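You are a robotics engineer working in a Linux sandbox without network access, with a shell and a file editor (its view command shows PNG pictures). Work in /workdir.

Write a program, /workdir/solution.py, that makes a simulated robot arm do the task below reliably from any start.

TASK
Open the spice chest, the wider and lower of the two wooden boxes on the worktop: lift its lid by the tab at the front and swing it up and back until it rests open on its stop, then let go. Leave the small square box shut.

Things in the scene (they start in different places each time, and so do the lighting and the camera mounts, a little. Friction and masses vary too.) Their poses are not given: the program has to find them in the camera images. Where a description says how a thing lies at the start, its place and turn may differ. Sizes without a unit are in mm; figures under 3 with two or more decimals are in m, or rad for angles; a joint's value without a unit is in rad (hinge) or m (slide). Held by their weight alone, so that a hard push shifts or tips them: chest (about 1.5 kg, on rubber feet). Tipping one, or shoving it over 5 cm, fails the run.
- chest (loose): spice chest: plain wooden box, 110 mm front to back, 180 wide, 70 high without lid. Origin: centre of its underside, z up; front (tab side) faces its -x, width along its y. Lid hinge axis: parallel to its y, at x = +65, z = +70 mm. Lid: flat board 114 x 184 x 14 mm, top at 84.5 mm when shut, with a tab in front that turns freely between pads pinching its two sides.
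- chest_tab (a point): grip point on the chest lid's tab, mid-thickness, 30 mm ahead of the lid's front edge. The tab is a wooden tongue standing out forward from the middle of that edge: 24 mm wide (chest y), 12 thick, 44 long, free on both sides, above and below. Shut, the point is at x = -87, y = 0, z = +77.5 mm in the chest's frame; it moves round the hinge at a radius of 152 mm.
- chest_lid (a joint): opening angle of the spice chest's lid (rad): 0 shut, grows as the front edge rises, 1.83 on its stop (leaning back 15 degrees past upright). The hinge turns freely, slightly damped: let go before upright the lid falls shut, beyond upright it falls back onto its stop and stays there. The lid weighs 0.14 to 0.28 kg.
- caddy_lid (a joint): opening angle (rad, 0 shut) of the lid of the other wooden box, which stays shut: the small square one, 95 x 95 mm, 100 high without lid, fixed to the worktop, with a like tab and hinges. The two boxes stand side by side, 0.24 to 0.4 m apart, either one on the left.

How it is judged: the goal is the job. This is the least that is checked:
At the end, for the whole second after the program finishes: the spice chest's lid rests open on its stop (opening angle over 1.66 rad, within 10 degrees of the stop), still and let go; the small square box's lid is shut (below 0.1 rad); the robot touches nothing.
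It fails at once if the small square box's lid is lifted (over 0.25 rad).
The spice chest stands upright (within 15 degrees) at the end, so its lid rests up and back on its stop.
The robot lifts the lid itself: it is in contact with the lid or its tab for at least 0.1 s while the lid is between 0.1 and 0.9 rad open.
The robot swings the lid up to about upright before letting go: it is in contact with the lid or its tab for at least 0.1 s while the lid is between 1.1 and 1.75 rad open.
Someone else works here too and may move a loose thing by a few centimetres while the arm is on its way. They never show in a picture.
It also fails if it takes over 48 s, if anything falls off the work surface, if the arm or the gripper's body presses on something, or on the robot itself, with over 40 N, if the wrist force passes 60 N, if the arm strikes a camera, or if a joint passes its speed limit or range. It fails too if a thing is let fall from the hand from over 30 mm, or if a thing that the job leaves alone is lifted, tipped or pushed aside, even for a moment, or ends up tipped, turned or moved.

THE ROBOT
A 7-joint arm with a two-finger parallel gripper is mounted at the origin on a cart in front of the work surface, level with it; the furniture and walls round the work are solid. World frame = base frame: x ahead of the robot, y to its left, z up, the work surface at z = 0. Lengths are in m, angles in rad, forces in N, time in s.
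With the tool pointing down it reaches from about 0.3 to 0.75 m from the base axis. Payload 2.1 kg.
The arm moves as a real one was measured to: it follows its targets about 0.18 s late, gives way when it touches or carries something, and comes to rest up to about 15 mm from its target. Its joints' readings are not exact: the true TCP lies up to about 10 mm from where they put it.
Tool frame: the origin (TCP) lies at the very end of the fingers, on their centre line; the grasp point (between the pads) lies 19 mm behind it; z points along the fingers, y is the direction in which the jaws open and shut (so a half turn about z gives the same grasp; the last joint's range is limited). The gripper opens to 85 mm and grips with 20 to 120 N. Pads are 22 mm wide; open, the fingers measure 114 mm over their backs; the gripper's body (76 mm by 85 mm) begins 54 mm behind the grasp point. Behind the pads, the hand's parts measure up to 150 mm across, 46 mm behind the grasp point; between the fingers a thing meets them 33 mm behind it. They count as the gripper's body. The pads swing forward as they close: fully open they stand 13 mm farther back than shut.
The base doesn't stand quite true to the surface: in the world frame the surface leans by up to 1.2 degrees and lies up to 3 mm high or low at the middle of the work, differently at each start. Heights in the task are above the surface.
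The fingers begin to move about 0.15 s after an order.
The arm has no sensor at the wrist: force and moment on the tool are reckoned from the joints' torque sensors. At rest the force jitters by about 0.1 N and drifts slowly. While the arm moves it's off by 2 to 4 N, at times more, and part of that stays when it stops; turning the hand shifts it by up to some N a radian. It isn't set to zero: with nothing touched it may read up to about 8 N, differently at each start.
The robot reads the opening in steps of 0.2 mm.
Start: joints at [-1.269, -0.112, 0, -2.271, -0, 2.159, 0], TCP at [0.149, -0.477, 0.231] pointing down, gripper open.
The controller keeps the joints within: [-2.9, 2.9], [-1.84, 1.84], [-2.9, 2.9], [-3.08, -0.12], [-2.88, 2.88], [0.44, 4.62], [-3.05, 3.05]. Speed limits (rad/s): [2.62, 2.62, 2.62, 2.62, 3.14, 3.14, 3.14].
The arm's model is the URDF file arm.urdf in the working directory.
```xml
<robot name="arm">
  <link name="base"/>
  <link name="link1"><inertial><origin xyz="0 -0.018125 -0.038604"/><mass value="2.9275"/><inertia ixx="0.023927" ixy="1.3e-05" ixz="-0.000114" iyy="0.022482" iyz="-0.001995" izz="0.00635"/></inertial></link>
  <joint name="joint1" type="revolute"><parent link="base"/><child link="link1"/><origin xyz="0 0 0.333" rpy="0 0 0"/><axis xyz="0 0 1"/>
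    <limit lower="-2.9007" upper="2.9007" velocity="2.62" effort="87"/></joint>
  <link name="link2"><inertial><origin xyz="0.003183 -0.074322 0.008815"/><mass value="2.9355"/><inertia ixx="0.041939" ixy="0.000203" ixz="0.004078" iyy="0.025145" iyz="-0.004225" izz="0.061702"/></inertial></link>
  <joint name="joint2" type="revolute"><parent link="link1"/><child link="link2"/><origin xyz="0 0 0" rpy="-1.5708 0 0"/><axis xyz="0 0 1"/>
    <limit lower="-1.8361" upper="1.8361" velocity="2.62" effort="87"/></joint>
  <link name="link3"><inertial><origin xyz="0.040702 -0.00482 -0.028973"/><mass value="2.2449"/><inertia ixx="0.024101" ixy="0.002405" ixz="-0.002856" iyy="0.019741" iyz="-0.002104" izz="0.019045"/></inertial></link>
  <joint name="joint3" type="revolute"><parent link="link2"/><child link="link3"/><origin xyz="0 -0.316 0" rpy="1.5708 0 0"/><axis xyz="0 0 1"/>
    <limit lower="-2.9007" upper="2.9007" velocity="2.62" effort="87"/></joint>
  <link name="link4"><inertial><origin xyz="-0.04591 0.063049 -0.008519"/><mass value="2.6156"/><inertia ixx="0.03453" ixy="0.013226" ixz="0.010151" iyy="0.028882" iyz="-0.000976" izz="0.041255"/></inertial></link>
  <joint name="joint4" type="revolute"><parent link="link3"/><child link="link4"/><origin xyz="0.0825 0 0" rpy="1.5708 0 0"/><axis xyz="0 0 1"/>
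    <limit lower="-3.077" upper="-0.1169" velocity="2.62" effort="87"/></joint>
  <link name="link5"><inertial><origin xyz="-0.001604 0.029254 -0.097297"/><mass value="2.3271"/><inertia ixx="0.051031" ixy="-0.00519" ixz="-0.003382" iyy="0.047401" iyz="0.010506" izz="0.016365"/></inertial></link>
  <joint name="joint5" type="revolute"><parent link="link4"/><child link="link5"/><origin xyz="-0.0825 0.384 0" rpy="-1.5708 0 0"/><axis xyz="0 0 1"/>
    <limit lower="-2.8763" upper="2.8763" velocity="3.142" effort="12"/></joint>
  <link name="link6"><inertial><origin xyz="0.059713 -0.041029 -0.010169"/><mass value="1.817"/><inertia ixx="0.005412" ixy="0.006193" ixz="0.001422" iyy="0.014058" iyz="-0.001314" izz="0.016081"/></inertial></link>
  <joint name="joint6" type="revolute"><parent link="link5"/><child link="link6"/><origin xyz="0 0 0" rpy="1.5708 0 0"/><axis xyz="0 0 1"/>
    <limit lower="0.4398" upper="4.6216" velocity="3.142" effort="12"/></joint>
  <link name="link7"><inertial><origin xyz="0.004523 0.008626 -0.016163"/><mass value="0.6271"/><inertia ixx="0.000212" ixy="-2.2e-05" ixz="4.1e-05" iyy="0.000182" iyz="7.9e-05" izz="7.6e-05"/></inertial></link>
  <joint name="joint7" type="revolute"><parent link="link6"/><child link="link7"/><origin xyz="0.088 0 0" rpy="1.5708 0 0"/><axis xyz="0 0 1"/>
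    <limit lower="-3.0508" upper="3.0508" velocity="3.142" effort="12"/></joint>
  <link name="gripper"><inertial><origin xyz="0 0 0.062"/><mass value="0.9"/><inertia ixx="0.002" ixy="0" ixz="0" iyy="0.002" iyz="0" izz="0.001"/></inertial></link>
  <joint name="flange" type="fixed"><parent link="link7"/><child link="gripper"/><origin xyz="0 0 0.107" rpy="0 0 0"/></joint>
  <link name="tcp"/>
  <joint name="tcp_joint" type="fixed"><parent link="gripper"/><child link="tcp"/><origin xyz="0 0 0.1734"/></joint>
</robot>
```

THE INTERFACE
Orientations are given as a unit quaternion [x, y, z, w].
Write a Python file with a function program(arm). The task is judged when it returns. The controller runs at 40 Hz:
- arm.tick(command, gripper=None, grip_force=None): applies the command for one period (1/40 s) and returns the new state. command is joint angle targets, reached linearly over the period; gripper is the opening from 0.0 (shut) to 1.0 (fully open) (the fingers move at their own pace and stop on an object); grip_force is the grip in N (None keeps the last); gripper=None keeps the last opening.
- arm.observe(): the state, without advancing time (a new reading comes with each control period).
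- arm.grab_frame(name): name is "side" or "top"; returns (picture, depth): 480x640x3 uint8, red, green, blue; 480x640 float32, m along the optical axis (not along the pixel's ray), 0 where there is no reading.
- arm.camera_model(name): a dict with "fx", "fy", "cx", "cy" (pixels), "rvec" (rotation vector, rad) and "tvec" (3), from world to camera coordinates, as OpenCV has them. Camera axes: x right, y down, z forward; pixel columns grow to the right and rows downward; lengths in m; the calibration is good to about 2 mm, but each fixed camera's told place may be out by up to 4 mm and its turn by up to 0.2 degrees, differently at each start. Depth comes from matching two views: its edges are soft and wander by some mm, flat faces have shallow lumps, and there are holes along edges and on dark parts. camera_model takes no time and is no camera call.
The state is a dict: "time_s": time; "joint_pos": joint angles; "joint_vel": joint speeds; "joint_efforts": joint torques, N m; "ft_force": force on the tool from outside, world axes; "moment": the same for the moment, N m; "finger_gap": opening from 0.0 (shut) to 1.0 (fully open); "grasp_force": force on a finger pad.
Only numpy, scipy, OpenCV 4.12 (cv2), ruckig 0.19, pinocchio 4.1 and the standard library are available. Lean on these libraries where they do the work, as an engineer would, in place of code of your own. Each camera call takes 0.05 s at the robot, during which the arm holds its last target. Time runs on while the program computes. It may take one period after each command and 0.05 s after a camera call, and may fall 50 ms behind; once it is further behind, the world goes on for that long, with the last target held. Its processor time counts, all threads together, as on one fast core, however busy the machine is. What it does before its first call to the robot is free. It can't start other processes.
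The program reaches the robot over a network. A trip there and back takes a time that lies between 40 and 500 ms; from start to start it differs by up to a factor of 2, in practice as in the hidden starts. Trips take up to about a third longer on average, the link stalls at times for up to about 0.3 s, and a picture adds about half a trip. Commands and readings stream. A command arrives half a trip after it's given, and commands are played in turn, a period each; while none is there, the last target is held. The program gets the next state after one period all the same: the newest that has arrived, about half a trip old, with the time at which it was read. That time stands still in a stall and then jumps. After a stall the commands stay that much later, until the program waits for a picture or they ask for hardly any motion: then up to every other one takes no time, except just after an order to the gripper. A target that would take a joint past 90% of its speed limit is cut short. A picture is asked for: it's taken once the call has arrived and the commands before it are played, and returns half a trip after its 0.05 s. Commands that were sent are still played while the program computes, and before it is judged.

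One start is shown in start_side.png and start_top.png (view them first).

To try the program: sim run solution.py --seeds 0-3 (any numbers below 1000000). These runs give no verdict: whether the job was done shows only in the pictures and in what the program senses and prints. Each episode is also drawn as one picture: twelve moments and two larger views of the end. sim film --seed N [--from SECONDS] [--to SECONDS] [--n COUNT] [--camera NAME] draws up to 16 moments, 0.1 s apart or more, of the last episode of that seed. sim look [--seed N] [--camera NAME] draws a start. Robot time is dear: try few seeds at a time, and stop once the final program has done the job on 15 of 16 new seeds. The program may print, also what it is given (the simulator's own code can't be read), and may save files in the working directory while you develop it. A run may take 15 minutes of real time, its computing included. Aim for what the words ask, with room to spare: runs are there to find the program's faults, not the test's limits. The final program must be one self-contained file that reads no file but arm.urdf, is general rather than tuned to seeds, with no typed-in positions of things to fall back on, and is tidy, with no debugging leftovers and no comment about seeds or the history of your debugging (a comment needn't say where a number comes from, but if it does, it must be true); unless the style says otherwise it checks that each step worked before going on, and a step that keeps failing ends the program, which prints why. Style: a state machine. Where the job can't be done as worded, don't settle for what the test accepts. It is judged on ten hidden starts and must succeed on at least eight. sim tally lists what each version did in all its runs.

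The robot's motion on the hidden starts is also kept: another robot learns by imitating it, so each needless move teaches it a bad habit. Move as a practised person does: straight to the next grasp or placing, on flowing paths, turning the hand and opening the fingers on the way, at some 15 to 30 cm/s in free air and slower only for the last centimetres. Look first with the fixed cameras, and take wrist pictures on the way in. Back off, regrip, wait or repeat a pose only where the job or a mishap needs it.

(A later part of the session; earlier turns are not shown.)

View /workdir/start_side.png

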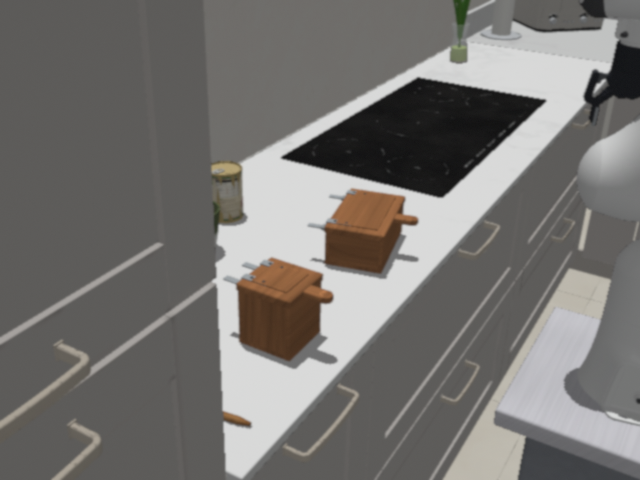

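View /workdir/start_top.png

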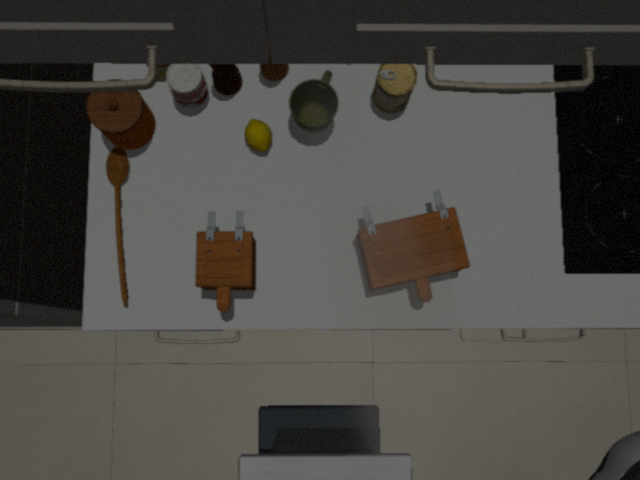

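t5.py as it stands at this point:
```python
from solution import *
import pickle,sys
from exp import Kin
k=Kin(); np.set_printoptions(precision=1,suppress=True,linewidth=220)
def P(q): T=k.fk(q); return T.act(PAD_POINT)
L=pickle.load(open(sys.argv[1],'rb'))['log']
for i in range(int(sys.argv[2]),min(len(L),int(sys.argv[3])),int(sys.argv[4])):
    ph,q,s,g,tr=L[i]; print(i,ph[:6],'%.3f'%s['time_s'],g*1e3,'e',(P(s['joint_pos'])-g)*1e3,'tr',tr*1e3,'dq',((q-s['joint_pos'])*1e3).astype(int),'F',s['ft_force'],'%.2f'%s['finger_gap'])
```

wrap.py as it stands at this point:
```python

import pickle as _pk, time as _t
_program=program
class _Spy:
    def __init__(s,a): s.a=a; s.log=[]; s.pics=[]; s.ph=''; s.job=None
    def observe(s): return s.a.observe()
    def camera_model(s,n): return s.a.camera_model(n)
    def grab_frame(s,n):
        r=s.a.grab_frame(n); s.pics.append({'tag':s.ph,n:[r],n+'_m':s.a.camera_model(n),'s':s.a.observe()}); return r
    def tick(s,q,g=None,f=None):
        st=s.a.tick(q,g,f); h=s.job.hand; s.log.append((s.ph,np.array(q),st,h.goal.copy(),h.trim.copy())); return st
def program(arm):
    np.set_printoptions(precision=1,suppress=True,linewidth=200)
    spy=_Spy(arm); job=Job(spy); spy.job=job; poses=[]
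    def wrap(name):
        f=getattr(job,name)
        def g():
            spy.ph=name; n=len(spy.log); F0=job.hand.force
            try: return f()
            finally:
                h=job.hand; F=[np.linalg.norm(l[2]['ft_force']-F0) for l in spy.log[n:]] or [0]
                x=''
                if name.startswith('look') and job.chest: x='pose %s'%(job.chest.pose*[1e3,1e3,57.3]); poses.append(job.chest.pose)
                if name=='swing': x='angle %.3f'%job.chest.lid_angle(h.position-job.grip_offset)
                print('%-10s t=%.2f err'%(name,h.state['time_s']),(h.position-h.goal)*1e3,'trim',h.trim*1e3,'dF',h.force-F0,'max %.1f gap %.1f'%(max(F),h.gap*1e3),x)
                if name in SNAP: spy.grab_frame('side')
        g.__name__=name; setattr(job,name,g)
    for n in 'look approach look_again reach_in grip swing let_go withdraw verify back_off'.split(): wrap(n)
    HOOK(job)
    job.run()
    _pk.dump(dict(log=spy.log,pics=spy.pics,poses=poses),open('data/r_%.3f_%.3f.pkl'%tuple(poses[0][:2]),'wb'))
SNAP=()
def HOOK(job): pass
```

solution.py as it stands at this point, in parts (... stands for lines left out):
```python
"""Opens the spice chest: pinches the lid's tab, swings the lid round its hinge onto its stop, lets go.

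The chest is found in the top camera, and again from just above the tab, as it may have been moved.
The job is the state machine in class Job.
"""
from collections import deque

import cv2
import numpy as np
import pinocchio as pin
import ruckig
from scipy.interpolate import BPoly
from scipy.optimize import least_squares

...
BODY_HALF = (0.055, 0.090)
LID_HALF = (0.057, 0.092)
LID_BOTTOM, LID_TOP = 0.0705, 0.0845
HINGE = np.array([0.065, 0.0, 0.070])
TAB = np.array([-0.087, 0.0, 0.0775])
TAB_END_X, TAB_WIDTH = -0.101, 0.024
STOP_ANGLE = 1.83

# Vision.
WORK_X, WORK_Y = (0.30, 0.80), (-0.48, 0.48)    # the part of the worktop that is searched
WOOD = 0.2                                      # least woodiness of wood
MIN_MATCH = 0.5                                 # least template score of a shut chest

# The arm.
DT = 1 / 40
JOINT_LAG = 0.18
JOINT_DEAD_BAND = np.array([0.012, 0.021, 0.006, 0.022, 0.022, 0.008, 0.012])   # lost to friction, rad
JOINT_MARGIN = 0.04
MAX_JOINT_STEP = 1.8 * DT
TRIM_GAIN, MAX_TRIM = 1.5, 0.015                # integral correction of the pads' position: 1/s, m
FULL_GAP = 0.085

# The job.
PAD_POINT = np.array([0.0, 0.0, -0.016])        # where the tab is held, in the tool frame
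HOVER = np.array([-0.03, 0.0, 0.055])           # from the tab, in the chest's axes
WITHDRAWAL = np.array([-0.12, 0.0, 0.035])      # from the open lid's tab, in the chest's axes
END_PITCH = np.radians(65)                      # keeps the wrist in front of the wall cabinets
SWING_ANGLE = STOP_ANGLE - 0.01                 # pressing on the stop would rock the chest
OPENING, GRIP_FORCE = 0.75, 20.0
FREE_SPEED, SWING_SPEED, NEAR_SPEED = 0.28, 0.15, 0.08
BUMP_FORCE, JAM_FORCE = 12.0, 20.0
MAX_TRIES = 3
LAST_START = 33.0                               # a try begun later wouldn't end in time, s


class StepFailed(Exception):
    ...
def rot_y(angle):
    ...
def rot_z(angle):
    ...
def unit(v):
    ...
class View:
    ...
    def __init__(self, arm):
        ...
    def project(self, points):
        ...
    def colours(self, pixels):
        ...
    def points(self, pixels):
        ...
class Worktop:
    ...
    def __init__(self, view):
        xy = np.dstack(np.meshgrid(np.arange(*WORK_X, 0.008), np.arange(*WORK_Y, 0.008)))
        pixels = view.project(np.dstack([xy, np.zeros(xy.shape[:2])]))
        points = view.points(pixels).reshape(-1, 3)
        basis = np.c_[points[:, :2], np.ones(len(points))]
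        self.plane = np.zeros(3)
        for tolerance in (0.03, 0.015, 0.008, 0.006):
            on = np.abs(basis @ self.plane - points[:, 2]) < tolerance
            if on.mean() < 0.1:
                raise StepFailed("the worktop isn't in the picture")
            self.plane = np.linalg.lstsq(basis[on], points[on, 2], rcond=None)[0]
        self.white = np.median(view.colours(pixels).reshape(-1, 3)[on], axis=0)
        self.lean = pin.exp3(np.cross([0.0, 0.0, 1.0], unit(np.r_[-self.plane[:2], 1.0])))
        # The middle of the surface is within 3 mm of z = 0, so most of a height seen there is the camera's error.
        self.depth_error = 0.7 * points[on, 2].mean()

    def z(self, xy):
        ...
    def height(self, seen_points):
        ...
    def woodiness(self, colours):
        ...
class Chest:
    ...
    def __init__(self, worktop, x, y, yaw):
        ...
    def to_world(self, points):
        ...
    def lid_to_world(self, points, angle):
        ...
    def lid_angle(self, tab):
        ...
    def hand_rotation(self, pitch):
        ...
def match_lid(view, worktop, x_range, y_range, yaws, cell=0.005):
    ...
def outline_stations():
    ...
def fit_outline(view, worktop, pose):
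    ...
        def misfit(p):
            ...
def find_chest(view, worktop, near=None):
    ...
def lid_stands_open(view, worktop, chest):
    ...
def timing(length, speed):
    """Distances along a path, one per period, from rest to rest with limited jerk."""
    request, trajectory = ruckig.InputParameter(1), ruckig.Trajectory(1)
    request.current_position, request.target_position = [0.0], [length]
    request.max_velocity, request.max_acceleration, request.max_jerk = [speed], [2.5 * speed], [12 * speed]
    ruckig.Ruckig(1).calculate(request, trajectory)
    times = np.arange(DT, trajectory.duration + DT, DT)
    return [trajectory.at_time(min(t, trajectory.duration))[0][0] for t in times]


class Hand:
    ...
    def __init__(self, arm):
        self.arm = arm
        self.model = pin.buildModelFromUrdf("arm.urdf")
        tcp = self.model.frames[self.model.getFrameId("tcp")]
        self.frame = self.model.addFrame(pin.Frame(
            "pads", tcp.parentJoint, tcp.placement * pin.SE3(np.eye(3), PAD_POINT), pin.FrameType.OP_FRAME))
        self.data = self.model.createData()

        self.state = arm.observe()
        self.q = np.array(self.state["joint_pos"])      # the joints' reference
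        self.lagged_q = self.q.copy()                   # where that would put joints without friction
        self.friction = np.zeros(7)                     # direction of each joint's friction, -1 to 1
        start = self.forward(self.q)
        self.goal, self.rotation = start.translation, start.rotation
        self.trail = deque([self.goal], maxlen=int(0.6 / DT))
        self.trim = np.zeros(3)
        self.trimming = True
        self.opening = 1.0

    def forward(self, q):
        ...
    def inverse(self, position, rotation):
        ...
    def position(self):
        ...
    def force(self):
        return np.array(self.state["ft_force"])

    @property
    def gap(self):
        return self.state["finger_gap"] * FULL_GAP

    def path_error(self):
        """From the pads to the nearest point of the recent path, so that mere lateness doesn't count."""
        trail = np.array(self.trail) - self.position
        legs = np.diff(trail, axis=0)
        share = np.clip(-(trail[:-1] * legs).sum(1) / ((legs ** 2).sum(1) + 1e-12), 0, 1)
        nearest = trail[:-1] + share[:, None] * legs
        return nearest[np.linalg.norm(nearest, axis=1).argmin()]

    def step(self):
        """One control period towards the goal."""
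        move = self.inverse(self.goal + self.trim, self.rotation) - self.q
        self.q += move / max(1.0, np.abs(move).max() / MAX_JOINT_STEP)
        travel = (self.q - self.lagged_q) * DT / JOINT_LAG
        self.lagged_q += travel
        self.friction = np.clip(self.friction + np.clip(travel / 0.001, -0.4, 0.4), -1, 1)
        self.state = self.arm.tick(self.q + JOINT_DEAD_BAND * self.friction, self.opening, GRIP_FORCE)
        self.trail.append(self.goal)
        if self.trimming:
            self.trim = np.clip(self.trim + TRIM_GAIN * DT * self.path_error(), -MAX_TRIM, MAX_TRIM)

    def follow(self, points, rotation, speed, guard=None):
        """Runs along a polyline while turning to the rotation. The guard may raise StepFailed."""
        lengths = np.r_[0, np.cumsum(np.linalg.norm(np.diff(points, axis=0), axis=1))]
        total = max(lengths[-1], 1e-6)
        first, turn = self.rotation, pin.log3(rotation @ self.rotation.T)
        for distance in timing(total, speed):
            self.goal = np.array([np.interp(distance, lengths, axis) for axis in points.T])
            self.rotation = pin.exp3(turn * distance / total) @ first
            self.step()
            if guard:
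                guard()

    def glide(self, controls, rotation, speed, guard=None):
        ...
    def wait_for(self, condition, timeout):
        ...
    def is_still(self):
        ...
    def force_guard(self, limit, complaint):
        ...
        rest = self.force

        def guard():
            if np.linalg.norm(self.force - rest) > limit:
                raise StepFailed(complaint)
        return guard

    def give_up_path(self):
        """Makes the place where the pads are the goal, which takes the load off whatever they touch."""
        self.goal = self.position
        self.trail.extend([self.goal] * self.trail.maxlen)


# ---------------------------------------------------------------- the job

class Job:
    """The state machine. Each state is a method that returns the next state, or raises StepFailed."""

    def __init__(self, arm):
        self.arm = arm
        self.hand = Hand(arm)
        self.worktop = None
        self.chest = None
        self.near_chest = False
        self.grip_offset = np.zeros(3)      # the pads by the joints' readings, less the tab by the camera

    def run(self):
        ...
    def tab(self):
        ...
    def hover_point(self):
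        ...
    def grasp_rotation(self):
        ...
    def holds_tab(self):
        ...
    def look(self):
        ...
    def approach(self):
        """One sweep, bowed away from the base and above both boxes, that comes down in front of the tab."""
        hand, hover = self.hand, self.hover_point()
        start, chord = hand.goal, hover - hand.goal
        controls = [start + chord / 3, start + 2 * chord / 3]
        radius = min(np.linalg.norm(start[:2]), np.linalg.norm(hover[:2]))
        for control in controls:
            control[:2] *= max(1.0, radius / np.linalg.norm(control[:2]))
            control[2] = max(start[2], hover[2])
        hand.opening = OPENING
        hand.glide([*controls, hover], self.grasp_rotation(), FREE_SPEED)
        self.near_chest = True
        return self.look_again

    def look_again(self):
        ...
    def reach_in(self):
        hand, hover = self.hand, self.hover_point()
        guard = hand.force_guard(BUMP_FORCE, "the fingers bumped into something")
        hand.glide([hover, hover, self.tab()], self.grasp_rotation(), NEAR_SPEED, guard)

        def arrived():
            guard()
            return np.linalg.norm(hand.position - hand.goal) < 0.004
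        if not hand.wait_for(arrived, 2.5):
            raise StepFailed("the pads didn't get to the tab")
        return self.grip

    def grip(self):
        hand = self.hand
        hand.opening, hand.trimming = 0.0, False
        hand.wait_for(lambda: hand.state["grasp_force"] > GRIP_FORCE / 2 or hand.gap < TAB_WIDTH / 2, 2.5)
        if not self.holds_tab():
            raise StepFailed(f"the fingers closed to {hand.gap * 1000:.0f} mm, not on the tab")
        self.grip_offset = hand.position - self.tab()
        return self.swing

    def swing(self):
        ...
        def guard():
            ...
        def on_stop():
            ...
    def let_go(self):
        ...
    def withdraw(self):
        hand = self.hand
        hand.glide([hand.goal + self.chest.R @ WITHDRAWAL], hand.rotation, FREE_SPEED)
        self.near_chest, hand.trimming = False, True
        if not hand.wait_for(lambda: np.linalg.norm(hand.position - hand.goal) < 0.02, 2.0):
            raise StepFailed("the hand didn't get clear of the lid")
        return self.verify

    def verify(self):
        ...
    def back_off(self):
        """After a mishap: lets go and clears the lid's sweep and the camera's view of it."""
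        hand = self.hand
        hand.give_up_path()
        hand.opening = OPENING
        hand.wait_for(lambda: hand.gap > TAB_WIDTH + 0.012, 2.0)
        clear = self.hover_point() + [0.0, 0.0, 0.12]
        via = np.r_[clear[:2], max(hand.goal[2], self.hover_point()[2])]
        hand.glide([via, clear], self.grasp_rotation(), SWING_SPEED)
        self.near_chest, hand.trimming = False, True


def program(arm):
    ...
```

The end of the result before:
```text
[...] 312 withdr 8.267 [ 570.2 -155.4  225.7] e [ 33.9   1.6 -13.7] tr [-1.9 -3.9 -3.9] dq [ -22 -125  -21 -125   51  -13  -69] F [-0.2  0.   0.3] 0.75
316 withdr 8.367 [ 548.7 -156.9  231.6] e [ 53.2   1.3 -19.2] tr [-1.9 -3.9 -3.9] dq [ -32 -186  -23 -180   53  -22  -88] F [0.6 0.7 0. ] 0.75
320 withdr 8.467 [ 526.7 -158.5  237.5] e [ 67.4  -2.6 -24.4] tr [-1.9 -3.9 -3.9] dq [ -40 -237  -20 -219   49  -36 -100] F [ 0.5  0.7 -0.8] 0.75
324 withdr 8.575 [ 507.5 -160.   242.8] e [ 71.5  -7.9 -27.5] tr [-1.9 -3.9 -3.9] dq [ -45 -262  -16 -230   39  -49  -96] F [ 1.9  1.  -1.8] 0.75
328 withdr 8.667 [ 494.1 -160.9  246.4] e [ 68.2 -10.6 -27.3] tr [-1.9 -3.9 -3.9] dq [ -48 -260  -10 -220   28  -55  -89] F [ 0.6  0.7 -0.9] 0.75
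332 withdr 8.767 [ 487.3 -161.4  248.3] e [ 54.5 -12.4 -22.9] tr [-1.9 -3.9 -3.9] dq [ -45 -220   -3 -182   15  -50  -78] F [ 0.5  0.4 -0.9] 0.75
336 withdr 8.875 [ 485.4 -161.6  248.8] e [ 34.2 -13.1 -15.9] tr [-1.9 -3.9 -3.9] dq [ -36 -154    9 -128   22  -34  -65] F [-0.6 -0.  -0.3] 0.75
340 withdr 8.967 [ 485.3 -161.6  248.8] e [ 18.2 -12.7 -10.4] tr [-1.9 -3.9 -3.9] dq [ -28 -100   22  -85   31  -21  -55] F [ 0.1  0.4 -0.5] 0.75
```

```bash
cd /workdir; cat > t6.py <<'E'
import numpy as np,pickle,sys,cv2
L=pickle.load(open(sys.argv[1],'rb'))['log'][int(sys.argv[2]):int(sys.argv[3])]
t=np.array([l[2]['time_s'] for l in L]);qc=np.array([l[1] for l in L]);q=np.array([l[2]['joint_pos'] for l in L])
tc=np.arange(len(L))/40; tc+=np.median(t-tc)
img=np.full((7*200,1600,3),255,'u1')
for j in range(7):
    lo,hi=min(q[:,j].min(),qc[:,j].min()),max(q[:,j].max(),qc[:,j].max())
    for g in np.arange(np.ceil(lo/.02)*.02,hi,.02): y=int(j*200+195-(g-lo)/(hi-lo)*190); img[y]=220
    img[j*200]=0
    for T,Y,c in((tc,qc,(0,0,255)),(t,q,(255,0,0))):
        cv2.polylines(img,[np.c_[(T-t[0])/(t[-1]-t[0])*1600,j*200+195-(Y[:,j]-lo)/(hi-lo)*190].astype('i4')],False,c,1,cv2.LINE_AA)
cv2.imwrite('v1.png',img);print(t[0],t[-1])
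E
python t6.py data/r_0.552_0.128.pkl 128 290;  python t5.py data/r_0.552_0.128.pkl 380 530 6
```

View /workdir/v1.png

```text
3.7917 7.825
380 approa 10.342 [437.5 137.8 157.5] e [-17.8  -9.9  48.5] tr [-1.6 -4.2 -9.7] dq [-36 198  11 -45 -84 241  62] F [-6.9  2.   1. ] 0.75
386 approa 10.483 [437.5 137.8 140.9] e [-17.6 -11.4  33.3] tr [ 2.4 -1.8 -9.7] dq [-30 185  12  -7 -95 193  87] F [-5.5  3.2  1.2] 0.75
392 approa 10.633 [437.5 137.8 137.2] e [-16.1 -11.3   5.6] tr [ 6.3  0.8 -9.7] dq [-17 121   9  64 -71 103  74] F [-7.5  2.4  0.8] 0.75
398 reach_ 11.100 [437.5 137.8 137.1] e [ 7.7 -0.3 -9.3] tr [ 7.7  2.2 -8.2] dq [ 11  20   0  28 -27  -3  33] F [-6.6  1.8 -0.6] 0.75
404 reach_ 11.250 [438.6 137.7 135. ] e [10.2  0.9 -4.3] tr [ 5.5  2.2 -6.6] dq [ 19  19  -6  17 -28  -2  35] F [-5.9  1.7 -0.5] 0.75
410 reach_ 11.400 [441.7 137.4 129.1] e [6.6 3.7 1.7] tr [ 3.5  1.7 -6.1] dq [ 10  36  -8  18 -38  13  42] F [-6.1  1.4 -0.2] 0.75
416 reach_ 11.533 [446.7 137.  119.8] e [ 1.   5.6 10.7] tr [ 2.2  0.7 -6.7] dq [-22  72 -12  26 -55  42  50] F [-5.6  1.6  0.1] 0.75
422 reach_ 11.708 [452.3 136.6 109.2] e [-5.1  4.4 16.7] tr [ 1.2 -0.4 -7.2] dq [-29 102 -13  38 -68  66  52] F [-6.   2.9  1.6] 0.75
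428 reach_ 11.858 [457.8 136.1  98.7] e [-7.6 -1.8 18.5] tr [ 0.7 -0.7 -7.5] dq [-23 117  -9  52 -75  69  59] F [-6.5  2.3  0.4] 0.75
434 reach_ 12.008 [462.7 135.7  89.5] e [-8.2 -5.6 16.5] tr [ 0.4  0.3 -7.7] dq [-16 116  -6  60 -77  60  67] F [-7.1  3.4  0.6] 0.75
440 reach_ 12.158 [465.7 135.5  83.8] e [-6.8 -6.  10.9] tr [ 0.4  1.7 -7.7] dq [-11  97  -4  58 -70  44  65] F [-6.9  2.1 -0.5] 0.75
446 reach_ 12.225 [466.7 135.4  82. ] e [-5.8 -5.7  8.1] tr [ 0.7  3.1 -7.6] dq [-11  87   1  56 -66  36  65] F [-7.1  1.8  0.4] 0.75
452 reach_ 12.450 [466.7 135.4  81.9] e [-0.5 -3.7 -3.4] tr [ 1.   4.3 -7.4] dq [-10  41  16  36 -42  13  45] F [-6.7  1.9  1.4] 0.75
458 reach_ 12.592 [466.7 135.4  81.9] e [ 1.4 -2.8 -6. ] tr [ 0.9  5.  -6.3] dq [-11  25  20  27 -34   3  39] F [-5.8  1.4  1.5] 0.75
464 reach_ 12.758 [466.7 135.4  81.9] e [ 2.8 -1.4 -6.2] tr [ 0.4  5.6 -4.9] dq [-11  -8  21  22 -10 -14  34] F [-5.7  0.9  0.4] 0.75
470 reach_ 12.908 [466.7 135.4  81.9] e [ 2.9  1.4 -5.7] tr [-0.2  5.7 -3.5] dq [-11 -30  17   0  22 -17  21] F [-5.9  1.8 -0.3] 0.75
476 reach_ 13.050 [466.7 135.4  81.9] e [ 3.7  2.7 -4.9] tr [-0.9  5.2 -2.3] dq [-12 -36  16 -30  26 -19   0] F [-6.2  1.6 -1.9] 0.75
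482 reach_ 13.200 [466.7 135.4  81.9] e [9.  4.  1.2] tr [-2.2  4.5 -1.7] dq [-12 -33  15 -42  26 -19 -11] F [-6.3  2.3 -1.3] 0.75
488 reach_ 13.333 [466.7 135.4  81.9] e [6.7 2.4 0.8] tr [-4.1  3.7 -2. ] dq [-11 -33   9 -45   8   0  -6] F [-4.5  2.3 -0.4] 0.75
494 grip 13.500 [466.7 135.4  81.9] e [-0.1  0.4 -3.9] tr [-4.7  3.5 -2. ] dq [-12 -34   6 -35 -18  10   2] F [-5.4  2.4 -0.8] 0.75
500 grip 13.650 [466.7 135.4  81.9] e [-2.7 -0.3 -5.4] tr [-4.7  3.5 -2. ] dq [-12 -33   5 -30 -22  10   6] F [-5.2  1.5 -0.2] 0.75
506 grip 13.800 [466.7 135.4  81.9] e [-3.3 -0.5 -4.7] tr [-4.7  3.5 -2. ] dq [-12 -30   5 -27 -22  10   7] F [-5.5  1.6 -0.2] 0.73
512 grip 13.950 [466.7 135.4  81.9] e [-3.1 -0.4 -3.5] tr [-4.7  3.5 -2. ] dq [-12 -26   5 -26 -22  10   8] F [-5.7  1.4 -0.7] 0.48
518 swing 14.092 [466.7 135.4  81.9] e [-2.9  1.5 -2.7] tr [-4.7  3.5 -2. ] dq [-12 -25   3 -26 -22   7   9] F [-4.7  0.8 -1.7] 0.27
524 swing 14.250 [466.8 135.4  83.5] e [-3.   1.4 -4.3] tr [-4.7  3.5 -2. ] dq [-12 -30   5 -26  -5  -1   0] F [-5.4  3.3 -1.4] 0.27
```

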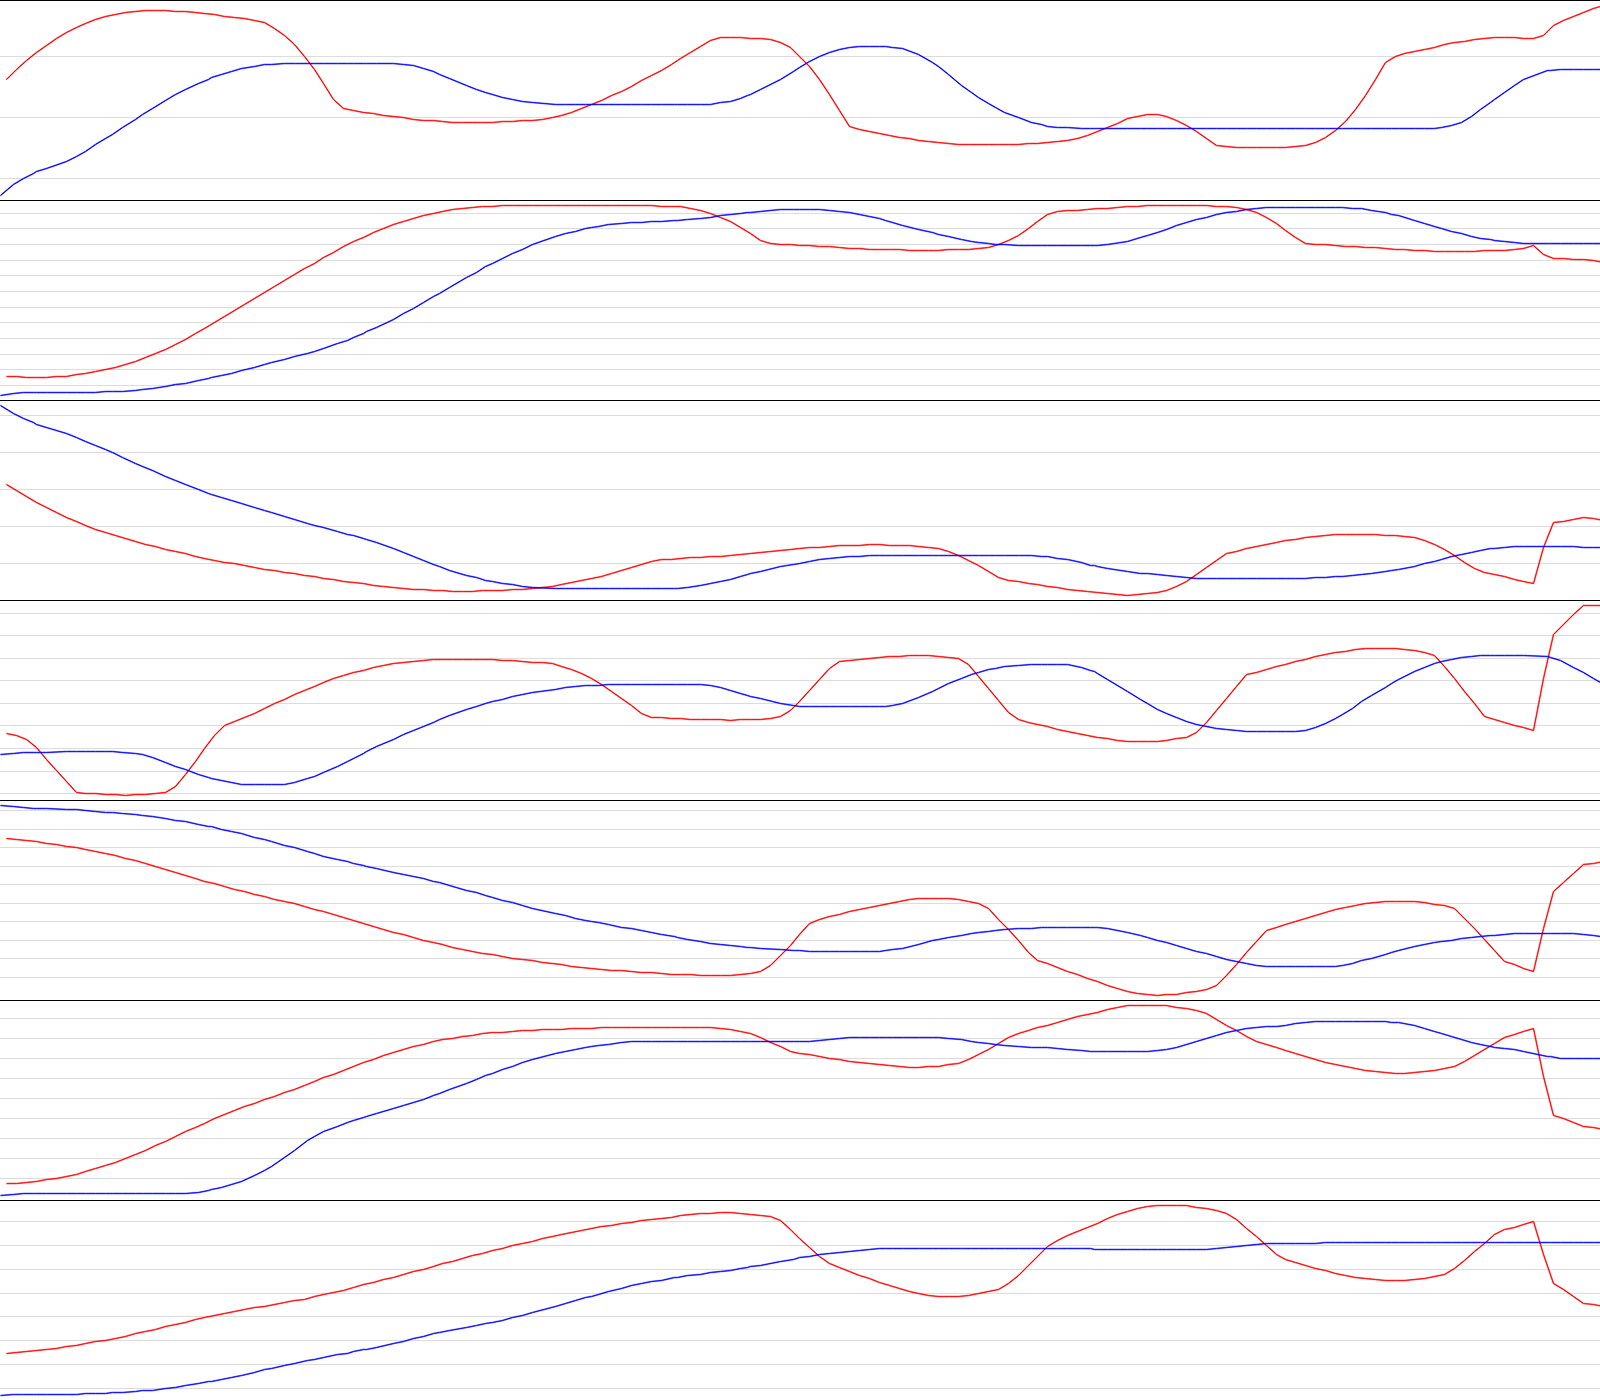

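```bash
cd /workdir; cat > t7.py <<'E'
import numpy as np,pickle,glob,pinocchio as pin
from scipy.optimize import least_squares
np.set_printoptions(precision=3,suppress=True,linewidth=200)
m=pin.buildModelFromUrdf('arm.urdf');d=m.createData();fid=m.getFrameId('gripper')
segs=[]
for f in sorted(glob.glob('data/[er]_*.pkl')):
    L=pickle.load(open(f,'rb'))['log']; cur=[]
    for l in L+[('x',)]:
        if cur and (l[0]!=cur[-1][0] and l[0]!='hover'):
            if cur[0][0] in('go','down','back','approach','reach_in','back_off') and len(cur)>40: segs.append((f,cur))
            cur=[]
        cur.append(l)
S=[]
for f,L in segs:
    t=np.array([l[2]['time_s'] for l in L]); tc=np.arange(len(L))/40; tc=tc+np.median(t-tc)
    qc=np.array([l[1] for l in L]);q=np.array([l[2]['joint_pos'] for l in L]);v=np.array([l[2]['joint_vel'] for l in L])
    ok=np.r_[False,np.diff(t)>0]&(np.arange(len(t))>10)
    a=np.array([np.interp(t,tc,np.gradient(np.interp(tc,t,v[:,j]),tc)) for j in range(7)]).T
    J=np.array([pin.computeFrameJacobian(m,d,x,fid,pin.LOCAL_WORLD_ALIGNED).copy() for x in q])
    tau=np.array([pin.rnea(m,d,x,y,z)-pin.computeGeneralizedGravity(m,d,x) for x,y,z in zip(q,v,a)])
    S.append(dict(f=f,t=t,tc=tc,qc=qc,q=q,v=v,a=a,ok=ok,A=np.einsum('nki,nkj->nij',J[:,:3],J[:,:3]),B=np.einsum('nki,nkj->nij',J[:,3:],J[:,3:]),tau=tau))
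def res(x,split=False):
    Kq,Dq,F=x[:7],x[7:14],x[14:21];kx,kr,dx,dr=x[21:25];arm=x[25];out=[]
    for s,dl in zip(S,x[26:]):
        e=np.array([np.interp(s['t']-dl,s['tc'],s['qc'][:,j]) for j in range(7)]).T-s['q'];v=s['v']
        r=Kq*e-Dq*v+np.einsum('nij,nj->ni',s['A'],kx*e-dx*v)+np.einsum('nij,nj->ni',s['B'],kr*e-dr*v)-F*np.sign(v)-s['tau']-arm*s['a']
        r=r*((abs(v)>.015)&s['ok'][:,None]); out.append(r)
    if split: return out
    return np.r_[np.vstack(out).ravel(),100*(Kq[0]-40),10*(Kq[1:]/x0[1:7]-1)*10]
x0=np.r_[40,30,50,25,35,25,10,4,6,5,5,3,2,1,np.ones(7),400,15,37,2,.1,np.full(len(S),.12)]
r=least_squares(res,x0,loss='soft_l1',f_scale=.2,x_scale=x0);x=r.x
print('Kq',x[:7],'\nD',x[7:14],'\nF',x[14:21],'\n',x[21:26],x[26:])
for s,o in zip(S,res(x,True)): print(s['f'],o.sum(0)/((o!=0).sum(0)+1e-9),np.sqrt((o**2).sum(0)/((o!=0).sum(0)+1e-9)))
for s in S:
    if 'e_' in s['f']: print((np.diag(x[:7])+x[21]*s['A'][-1]+x[22]*s['B'][-1])@(s['qc'][-1]-s['q'][-1]))
E
python t7.py
```

```text
Kq [40.    30.021 50.035 24.868 34.897 24.936  9.993] 
D [7.282 6.719 7.073 6.021 4.301 3.138 1.653] 
F [0.552 0.917 0.572 1.074 1.042 0.419 0.469] 
 [292.108  12.294  26.323   1.925   0.07 ] [0.188 0.205 0.209 0.174 0.162 0.179 0.129 0.121 0.139 0.172 0.18  0.363 0.171 0.183 0.196 0.166 0.222 0.173 0.314 0.189]
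data/e_0.531_-0.072.pkl [-0.107  0.005 -0.24  -0.021  0.163 -0.019 -0.054] [0.247 0.075 0.33  0.077 0.174 0.045 0.065]
data/e_0.531_-0.072.pkl [-0.05  -0.085  0.     0.146  0.125 -0.016 -0.102] [0.069 0.121 0.    0.158 0.147 0.029 0.103]
data/e_0.531_-0.072.pkl [-0.164 -0.234  0.071  0.186  0.32   0.115 -0.077] [0.222 0.351 0.13  0.234 0.324 0.138 0.077]
data/e_0.573_0.185.pkl [-0.028 -0.099  0.08   0.053  0.077  0.05  -0.042] [0.16  0.152 0.245 0.172 0.146 0.065 0.048]
data/e_0.573_0.185.pkl [-0.052 -0.041  0.065  0.118 -0.047  0.043 -0.045] [0.059 0.062 0.096 0.143 0.085 0.049 0.046]
data/e_0.573_0.185.pkl [ 0.009 -0.328 -0.088  0.184  0.     0.21  -0.083] [0.175 0.402 0.152 0.233 0.    0.219 0.084]
data/e_0.588_0.171.pkl [-0.057 -0.036  0.024  0.095  0.009  0.058 -0.024] [0.343 0.141 0.369 0.172 0.149 0.076 0.033]
data/e_0.588_0.171.pkl [-0.094 -0.062  0.026  0.155 -0.044  0.06  -0.045] [0.099 0.081 0.066 0.176 0.085 0.062 0.045]
data/e_0.588_0.171.pkl [ 0.    -0.307 -0.035  0.189  0.     0.223 -0.07 ] [0.148 0.394 0.096 0.246 0.    0.231 0.07 ]
data/r_0.500_-0.160.pkl [-0.07   0.036 -0.07  -0.085  0.113  0.006 -0.056] [0.115 0.115 0.161 0.128 0.116 0.093 0.064]
data/r_0.500_-0.160.pkl [-0.024  0.021 -0.273 -0.01   0.065 -0.073 -0.123] [0.06  0.07  0.274 0.037 0.068 0.09  0.123]
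data/r_0.552_0.128.pkl [-1.214  0.269 -1.35   0.381 -0.046  0.017 -0.03 ] [2.975 0.886 3.025 0.921 0.3   0.075 0.061]
data/r_0.552_0.128.pkl [ 0.009 -0.145  0.042  0.057  0.066 -0.002 -0.062] [0.139 0.249 0.114 0.206 0.099 0.097 0.063]
data/r_0.552_0.128.pkl [ 0.147 -0.177 -0.026 -0.045 -0.027  0.104 -0.109] [0.159 0.32  0.079 0.271 0.045 0.185 0.109]
data/r_0.552_0.128.pkl [-0.071 -0.037  0.     0.032  0.068  0.157 -0.04 ] [0.094 0.198 0.    0.337 0.08  0.233 0.049]
data/r_0.552_0.128.pkl [-0.012  0.149  0.11  -0.264  0.018 -0.014 -0.091] [0.109 0.484 0.169 0.9   0.106 0.165 0.148]
data/r_0.563_0.247.pkl [-0.369  0.017 -0.297  0.127  0.058  0.019 -0.033] [0.946 0.264 0.818 0.215 0.121 0.07  0.042]
data/r_0.563_0.247.pkl [ 0.101  0.04   0.125 -0.001  0.051  0.027 -0.061] [0.198 0.204 0.168 0.212 0.056 0.072 0.063]
data/r_0.566_-0.171.pkl [-0.059  0.056 -0.032 -0.026  0.122  0.027 -0.064] [0.126 0.117 0.16  0.094 0.125 0.068 0.067]
data/r_0.566_-0.171.pkl [-0.088  0.047 -0.124  0.098  0.137 -0.005 -0.114] [0.111 0.339 0.178 0.107 0.202 0.029 0.12 ]
[ 0.595  0.645 -0.802  0.738  1.225  0.413 -0.589]
[ 0.508  0.569 -0.762  1.236  1.228  0.397 -0.587]
[-0.609 -0.765  0.479 -0.999 -0.717 -0.284 -0.543]
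[ 0.824  0.655 -0.586  1.171 -1.067  0.44   0.426]
[-0.523  0.567  0.027  1.183 -1.079  0.465  0.422]
[ 0.306 -0.863 -0.38  -0.969  0.88  -0.157  0.387]
[ 0.795  0.649 -0.617  1.196 -1.071  0.458  0.429]
[-0.575  0.564 -0.112  1.209 -1.082  0.484  0.423]
[ 0.305 -0.898 -0.212 -0.903  0.266 -0.115  0.4  ]
```

```bash
cd /workdir; cat > t8.py <<'E'
src=open('t7.py').read().split('def res')[0]
exec(src)
tcp=m.getFrameId('gripper')
S=[s for s in S if not(len(s['t'])>110 and 'r_' in s['f'] and s['v'][50,0]>.3)]
def res(x,split=False):
    Kq,Dq,F,b=x[:7],x[7:14],x[14:21],x[21:28];kx,kr,dx,dr,arm=x[28:33];out=[]
    for s,dl in zip(S,x[33:]):
        e=np.array([np.interp(s['t']-dl,s['tc'],s['qc'][:,j]) for j in range(7)]).T-s['q'];v=s['v']
        r=Kq*e-Dq*v+np.einsum('nij,nj->ni',s['A'],kx*e-dx*v)+np.einsum('nij,nj->ni',s['B'],kr*e-dr*v)-F*np.sign(v)-s['tau']-arm*s['a']-b
        r=r*((abs(v)>.006)&s['ok'][:,None])/(1+3*np.linalg.norm(v,axis=1)[:,None]); out.append(r)
    return np.r_[np.vstack(out).ravel(),1000*(Kq/x0[:7]-1),W*(kx/400-1),W*(kr/15-1)]
for W in(0,1000):
  x0=np.r_[40,30,50,25,35,25,10,4,6,5,5,3,2,1,np.ones(7),np.ones(7)*.1,400,15,37,2,.1,np.full(len(S),.12)]
  r=least_squares(res,x0,loss='soft_l1',f_scale=.05,x_scale=x0);x=r.x
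  print(r.cost,'\nD',x[7:14],'\nF',x[14:21],'\nb',x[21:28],'\n',x[28:33],x[33:])
  for s in S:
    if 'e_' in s['f']: print((np.diag(x[:7])+x[28]*s['A'][-1]+x[29]*s['B'][-1])@(s['qc'][-1]-s['q'][-1]))
E
python t8.py
```

```text
18.795942956758026 
D [7.165 6.882 6.871 6.107 4.131 2.862 1.666] 
F [0.629 0.935 0.594 1.14  1.023 0.422 0.547] 
b [-0.041 -0.131  0.024  0.105  0.064  0.068 -0.101] 
 [328.016  16.782  28.698   2.285   0.053] [0.195 0.209 0.213 0.177 0.171 0.182 0.129 0.13  0.143 0.18  0.189 0.369 0.183 0.185 0.205 0.178 0.184 0.322 0.189]
[ 0.6    0.601 -0.794  0.832  1.203  0.451 -0.636]
[ 0.505  0.504 -0.768  1.374  1.201  0.447 -0.635]
[-0.54  -0.786  0.556 -1.06  -0.837 -0.31  -0.664]
[ 0.85   0.606 -0.559  1.299 -1.062  0.493  0.452]
[-0.538  0.511  0.019  1.313 -1.062  0.515  0.456]
[ 0.244 -0.891 -0.44  -1.024  0.991 -0.179  0.489]
[ 0.821  0.602 -0.589  1.32  -1.059  0.513  0.453]
[-0.596  0.514 -0.124  1.333 -1.06   0.535  0.456]
[ 0.262 -0.938 -0.254 -0.945  0.339 -0.131  0.48 ]
19.928925956138304 
D [6.862 6.733 6.418 6.425 4.027 2.705 1.631] 
F [0.642 1.001 0.603 1.228 1.016 0.412 0.527] 
b [-0.064 -0.128  0.028  0.109  0.06   0.055 -0.102] 
 [399.995  15.     37.3     1.942   0.053] [0.197 0.214 0.222 0.182 0.178 0.19  0.134 0.136 0.152 0.183 0.194 0.374 0.189 0.191 0.211 0.183 0.189 0.324 0.194]
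[ 0.566  0.686 -0.829  0.843  1.209  0.444 -0.618]
[ 0.479  0.563 -0.793  1.456  1.199  0.431 -0.616]
[-0.658 -0.822  0.435 -1.186 -0.782 -0.317 -0.616]
[ 0.894  0.676 -0.515  1.379 -1.056  0.494  0.442]
[-0.58   0.577 -0.027  1.393 -1.055  0.482  0.442]
[ 0.32  -0.956 -0.365 -1.122  0.943 -0.19   0.449]
[ 0.856  0.664 -0.555  1.406 -1.052  0.505  0.444]
[-0.658  0.569 -0.192  1.421 -1.051  0.489  0.443]
[ 0.343 -1.003 -0.174 -1.04   0.303 -0.139  0.448]
```

```bash
cd /workdir; python - <<'E'
s=open('solution.py').read()
def rep(a,b):
    global s
    assert s.count(a)==1,a
    s=s.replace(a,b)
rep("from collections import deque\n\n","")
rep(s[s.index("# The arm.\n"):s.index("# The job.\n")],'''# The arm. It acts like joint springs plus a Cartesian spring at the flange, working against dry friction.
DT = 1 / 40
JOINT_LAG = 0.12
JOINT_STIFFNESS = np.diag([40.0, 30.0, 50.0, 25.0, 35.0, 25.0, 10.0])
FLANGE_STIFFNESS = np.diag([330.0] * 3 + [17.0] * 3)
FRICTION = np.array([0.6, 0.75, 0.6, 1.15, 1.0, 0.4, 0.55])
FRICTION_BIAS = np.array([0.0, -0.15, 0.0, 0.12, 0.06, 0.07, -0.1])
JOINT_MARGIN = 0.04
MAX_JOINT_STEP = 1.8 * DT
ACCELERATION, JERK = 0.6, 4.0
FULL_GAP = 0.085

''')
rep("[speed], [2.5 * speed], [12 * speed]","[speed], [ACCELERATION], [JERK]")
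rep('''        self.data = self.model.createData()
''','''        self.flange = self.model.getFrameId("gripper")
        self.data = self.model.createData()
''')
rep('''        self.trail = deque([self.goal], maxlen=int(0.6 / DT))
        self.trim = np.zeros(3)
        self.trimming = True
''','')
rep(s[s.index("    def path_error"):s.index("    def follow")],'''    def step(self):
        """One control period towards the goal, with the targets led by what friction holds back."""
        move = self.inverse(self.goal, self.rotation) - self.q
        self.q += move / max(1.0, np.abs(move).max() / MAX_JOINT_STEP)
        travel = (self.q - self.lagged_q) * DT / JOINT_LAG
        self.lagged_q += travel
        self.friction = np.clip(self.friction + np.clip(travel / 0.001, -0.4, 0.4), -1, 1)
        J = pin.computeFrameJacobian(self.model, self.data, self.q, self.flange, pin.LOCAL_WORLD_ALIGNED)
        lead = np.linalg.solve(JOINT_STIFFNESS + J.T @ FLANGE_STIFFNESS @ J, FRICTION * self.friction + FRICTION_BIAS)
        self.state = self.arm.tick(self.q + lead, self.opening, GRIP_FORCE)

''')
rep(s[s.index("\n    def give_up_path"):s.index("\n\n# ---------------------------------------------------------------- the job")],"")
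rep("hand.give_up_path()","hand.goal = hand.position")
s=s.replace("self.near_chest, hand.trimming = False, True","self.near_chest = False")
rep("hand.opening, hand.trimming = 0.0, False","hand.opening = 0.0")
rep(s[s.index("        hand, hover = self.hand, self.hover_point()\n        guard"):s.index("    def grip(self)")],'''        hand, hover, tab = self.hand, self.hover_point(), self.tab()
        guard = hand.force_guard(BUMP_FORCE, "the fingers bumped into something")

        def arrived():
            guard()
            return np.linalg.norm(hand.position - tab) < 0.004

        hand.glide([hover, hover, tab], self.grasp_rotation(), NEAR_SPEED, guard)
        if not hand.wait_for(arrived, 1.0):
            miss = hand.position - tab
            if np.linalg.norm(miss) < 0.015:
                hand.glide([tab - miss], hand.rotation, NEAR_SPEED, guard)
            if not hand.wait_for(arrived, 1.0):
                raise StepFailed("the pads didn't get to the tab")
        return self.grip

''')
rep("0.28, 0.15, 0.08","0.28, 0.15, 0.10")
open('solution.py','w').write(s)
w=open('wrap.py').read().replace("h.trim.copy()","np.zeros(3)").replace("'trim',h.trim*1e3,","")
open('wrap.py','w').write(w)
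E
cat solution.py wrap.py > dbg.py; mkdir -p old; mv data/r_* old; sim run dbg.py --seeds 6-9
```

```text
seed 6: ran (11.17 s)
  peaks (forces smoothed over 0.04 s; joint_speed as a share of its limit): {'wrist_N': 3.55, 'joint_speed': 0.25}
  printed:
    look       t=0.00 err [0. 0. 0.] dF [0. 0. 0.] max 0.0 gap 85.0 pose [552.5 128.1  -4.8]
    approach   t=3.33 err [ -1.6 -51.6  27.1] dF [-4.9 -1.3 -0.8] max 5.2 gap 63.7 
    look_again t=3.33 err [ -1.6 -51.6  27.1] dF [0. 0. 0.] max 0.0 gap 63.7 pose [552.4 128.1  -4.8]
    reach_in   t=4.90 err [-2.8 -0.9  2.1] dF [-1.4  0.7  0.1] max 2.1 gap 63.7 
    grip       t=5.49 err [0.9 2.2 0. ] dF [-0.6 -3.8  1.2] max 4.1 gap 23.3 
    swing      t=8.06 err [-2.   0.1  5.2] dF [0.2 3.6 1.8] max 8.4 gap 23.3 angle 1.794
    let_go     t=8.46 err [-1.2 -0.1  3.5] dF [ 0.7 -0.3 -2.5] max 2.6 gap 39.0 
    withdraw   t=9.58 err [19.4  3.5 -1.9] dF [ 2.5  0.5 -0.9] max 4.2 gap 63.7 
    verify     t=9.58 err [19.4  3.5 -1.9] dF [0. 0. 0.] max 0.0 gap 63.7 
    The chest's lid rests open on its stop.
seed 7: ran (10.09 s)
  peaks (forces smoothed over 0.04 s; joint_speed as a share of its limit): {'wrist_N': 7.43, 'joint_speed': 0.26}
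  printed:
    look       t=0.00 err [0. 0. 0.] dF [0. 0. 0.] max 0.0 gap 85.0 pose [ 550.6 -155.7  -19.9]
    approach   t=2.50 err [-11.9 -18.4  19.7] dF [-2.1  2.2  1. ] max 3.9 gap 63.7 
    look_again t=2.50 err [-11.9 -18.4  19.7] dF [0. 0. 0.] max 0.0 gap 63.7 pose [ 550.7 -155.6  -20.1]
    reach_in   t=3.95 err [-2.5  1.4  1.6] dF [-0.8 -0.5 -0.8] max 2.9 gap 63.7 
    grip       t=4.50 err [ 0.2 -1.2 -0.1] dF [-3.1  7.3  6.9] max 10.5 gap 23.4 
    swing      t=7.05 err [-3.7 -3.2  4.8] dF [ 1.  -9.  -4.4] max 14.5 gap 23.4 angle 1.793
    let_go     t=7.42 err [-2.4 -2.   3.3] dF [ 1.5  1.5 -1.7] max 2.8 gap 39.0 
    withdraw   t=8.55 err [16.8 -3.8 -1. ] dF [ 0.9 -0.5  0.1] max 4.2 gap 63.7 
    verify     t=8.55 err [16.8 -3.8 -1. ] dF [0. 0. 0.] max 0.0 gap 63.7 
    The chest's lid rests open on its stop.
seed 8: ran (10.91 s)
  peaks (forces smoothed over 0.04 s; joint_speed as a share of its limit): {'wrist_N': 6.83, 'joint_speed': 0.27}
  printed:
    look       t=0.00 err [0. 0. 0.] dF [0. 0. 0.] max 0.0 gap 85.0 pose [509.  167.5   1.5]
    approach   t=3.34 err [  1.6 -38.6  21.3] dF [7.2 1.2 0.8] max 7.9 gap 63.7 
    look_again t=3.34 err [  1.6 -38.6  21.3] dF [0. 0. 0.] max 0.0 gap 63.7 pose [509.  167.7   1.6]
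    reach_in   t=4.83 err [-2.4 -1.   2.3] dF [ 0.3  1.1 -0.6] max 1.6 gap 63.7 
    grip       t=5.37 err [ 1.3  1.1 -0.1] dF [-3.3 -4.3  4.9] max 7.3 gap 23.3 
    swing      t=7.91 err [-0.7  0.5  5.4] dF [ 1.5  3.1 -0.4] max 9.7 gap 23.3 angle 1.797
    let_go     t=8.26 err [-0.1  0.3  3.7] dF [ 0.4 -0.  -3.2] max 3.2 gap 37.8 
    withdraw   t=9.38 err [15.7  4.7 -1.3] dF [0.5 0.8 0.6] max 3.4 gap 63.7 
    verify     t=9.38 err [15.7  4.7 -1.3] dF [0. 0. 0.] max 0.0 gap 63.7 
    The chest's lid rests open on its stop.
seed 9: ran (9.82 s)
  peaks (forces smoothed over 0.04 s; joint_speed as a share of its limit): {'wrist_N': 5.17, 'joint_speed': 0.26}
  printed:
    look       t=0.00 err [0. 0. 0.] dF [0. 0. 0.] max 0.0 gap 85.0 pose [ 538.4 -140.3    2.4]
    approach   t=2.38 err [-5.5 -4.3  7.4] dF [-3.3  4.8 -0.1] max 5.8 gap 63.7 
    look_again t=2.38 err [-5.5 -4.3  7.4] dF [0. 0. 0.] max 0.0 gap 63.7 pose [ 538.4 -140.2    2.3]
    reach_in   t=3.73 err [-2.3  1.4  1.5] dF [ 1.4 -1.4 -0.2] max 2.8 gap 63.7 
    grip       t=4.28 err [ 1.  -4.   0.8] dF [ 0.7  3.3 -0.7] max 4.8 gap 23.4 
    swing      t=6.83 err [-1.9 -6.6  3.9] dF [-2.4 -6.   2.6] max 8.5 gap 23.4 angle 1.795
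    let_go     t=7.19 err [-0.8 -4.3  2.8] dF [ 1.4  1.3 -2.1] max 2.8 gap 37.8 
    withdraw   t=8.30 err [19.4 -3.4 -1.9] dF [-0.1  1.1 -0.7] max 3.0 gap 63.7 
    verify     t=8.30 err [19.4 -3.4 -1.9] dF [0. 0. 0.] max 0.0 gap 63.7 
    The chest's lid rests open on its stop.
seed 6 drawn, picture: /workdir/pics/film_17_6.png
seed 7 drawn, picture: /workdir/pics/film_17_7.png
seed 8 drawn, picture: /workdir/pics/film_17_8.png
seed 9 drawn, picture: /workdir/pics/film_17_9.png
4 run
```

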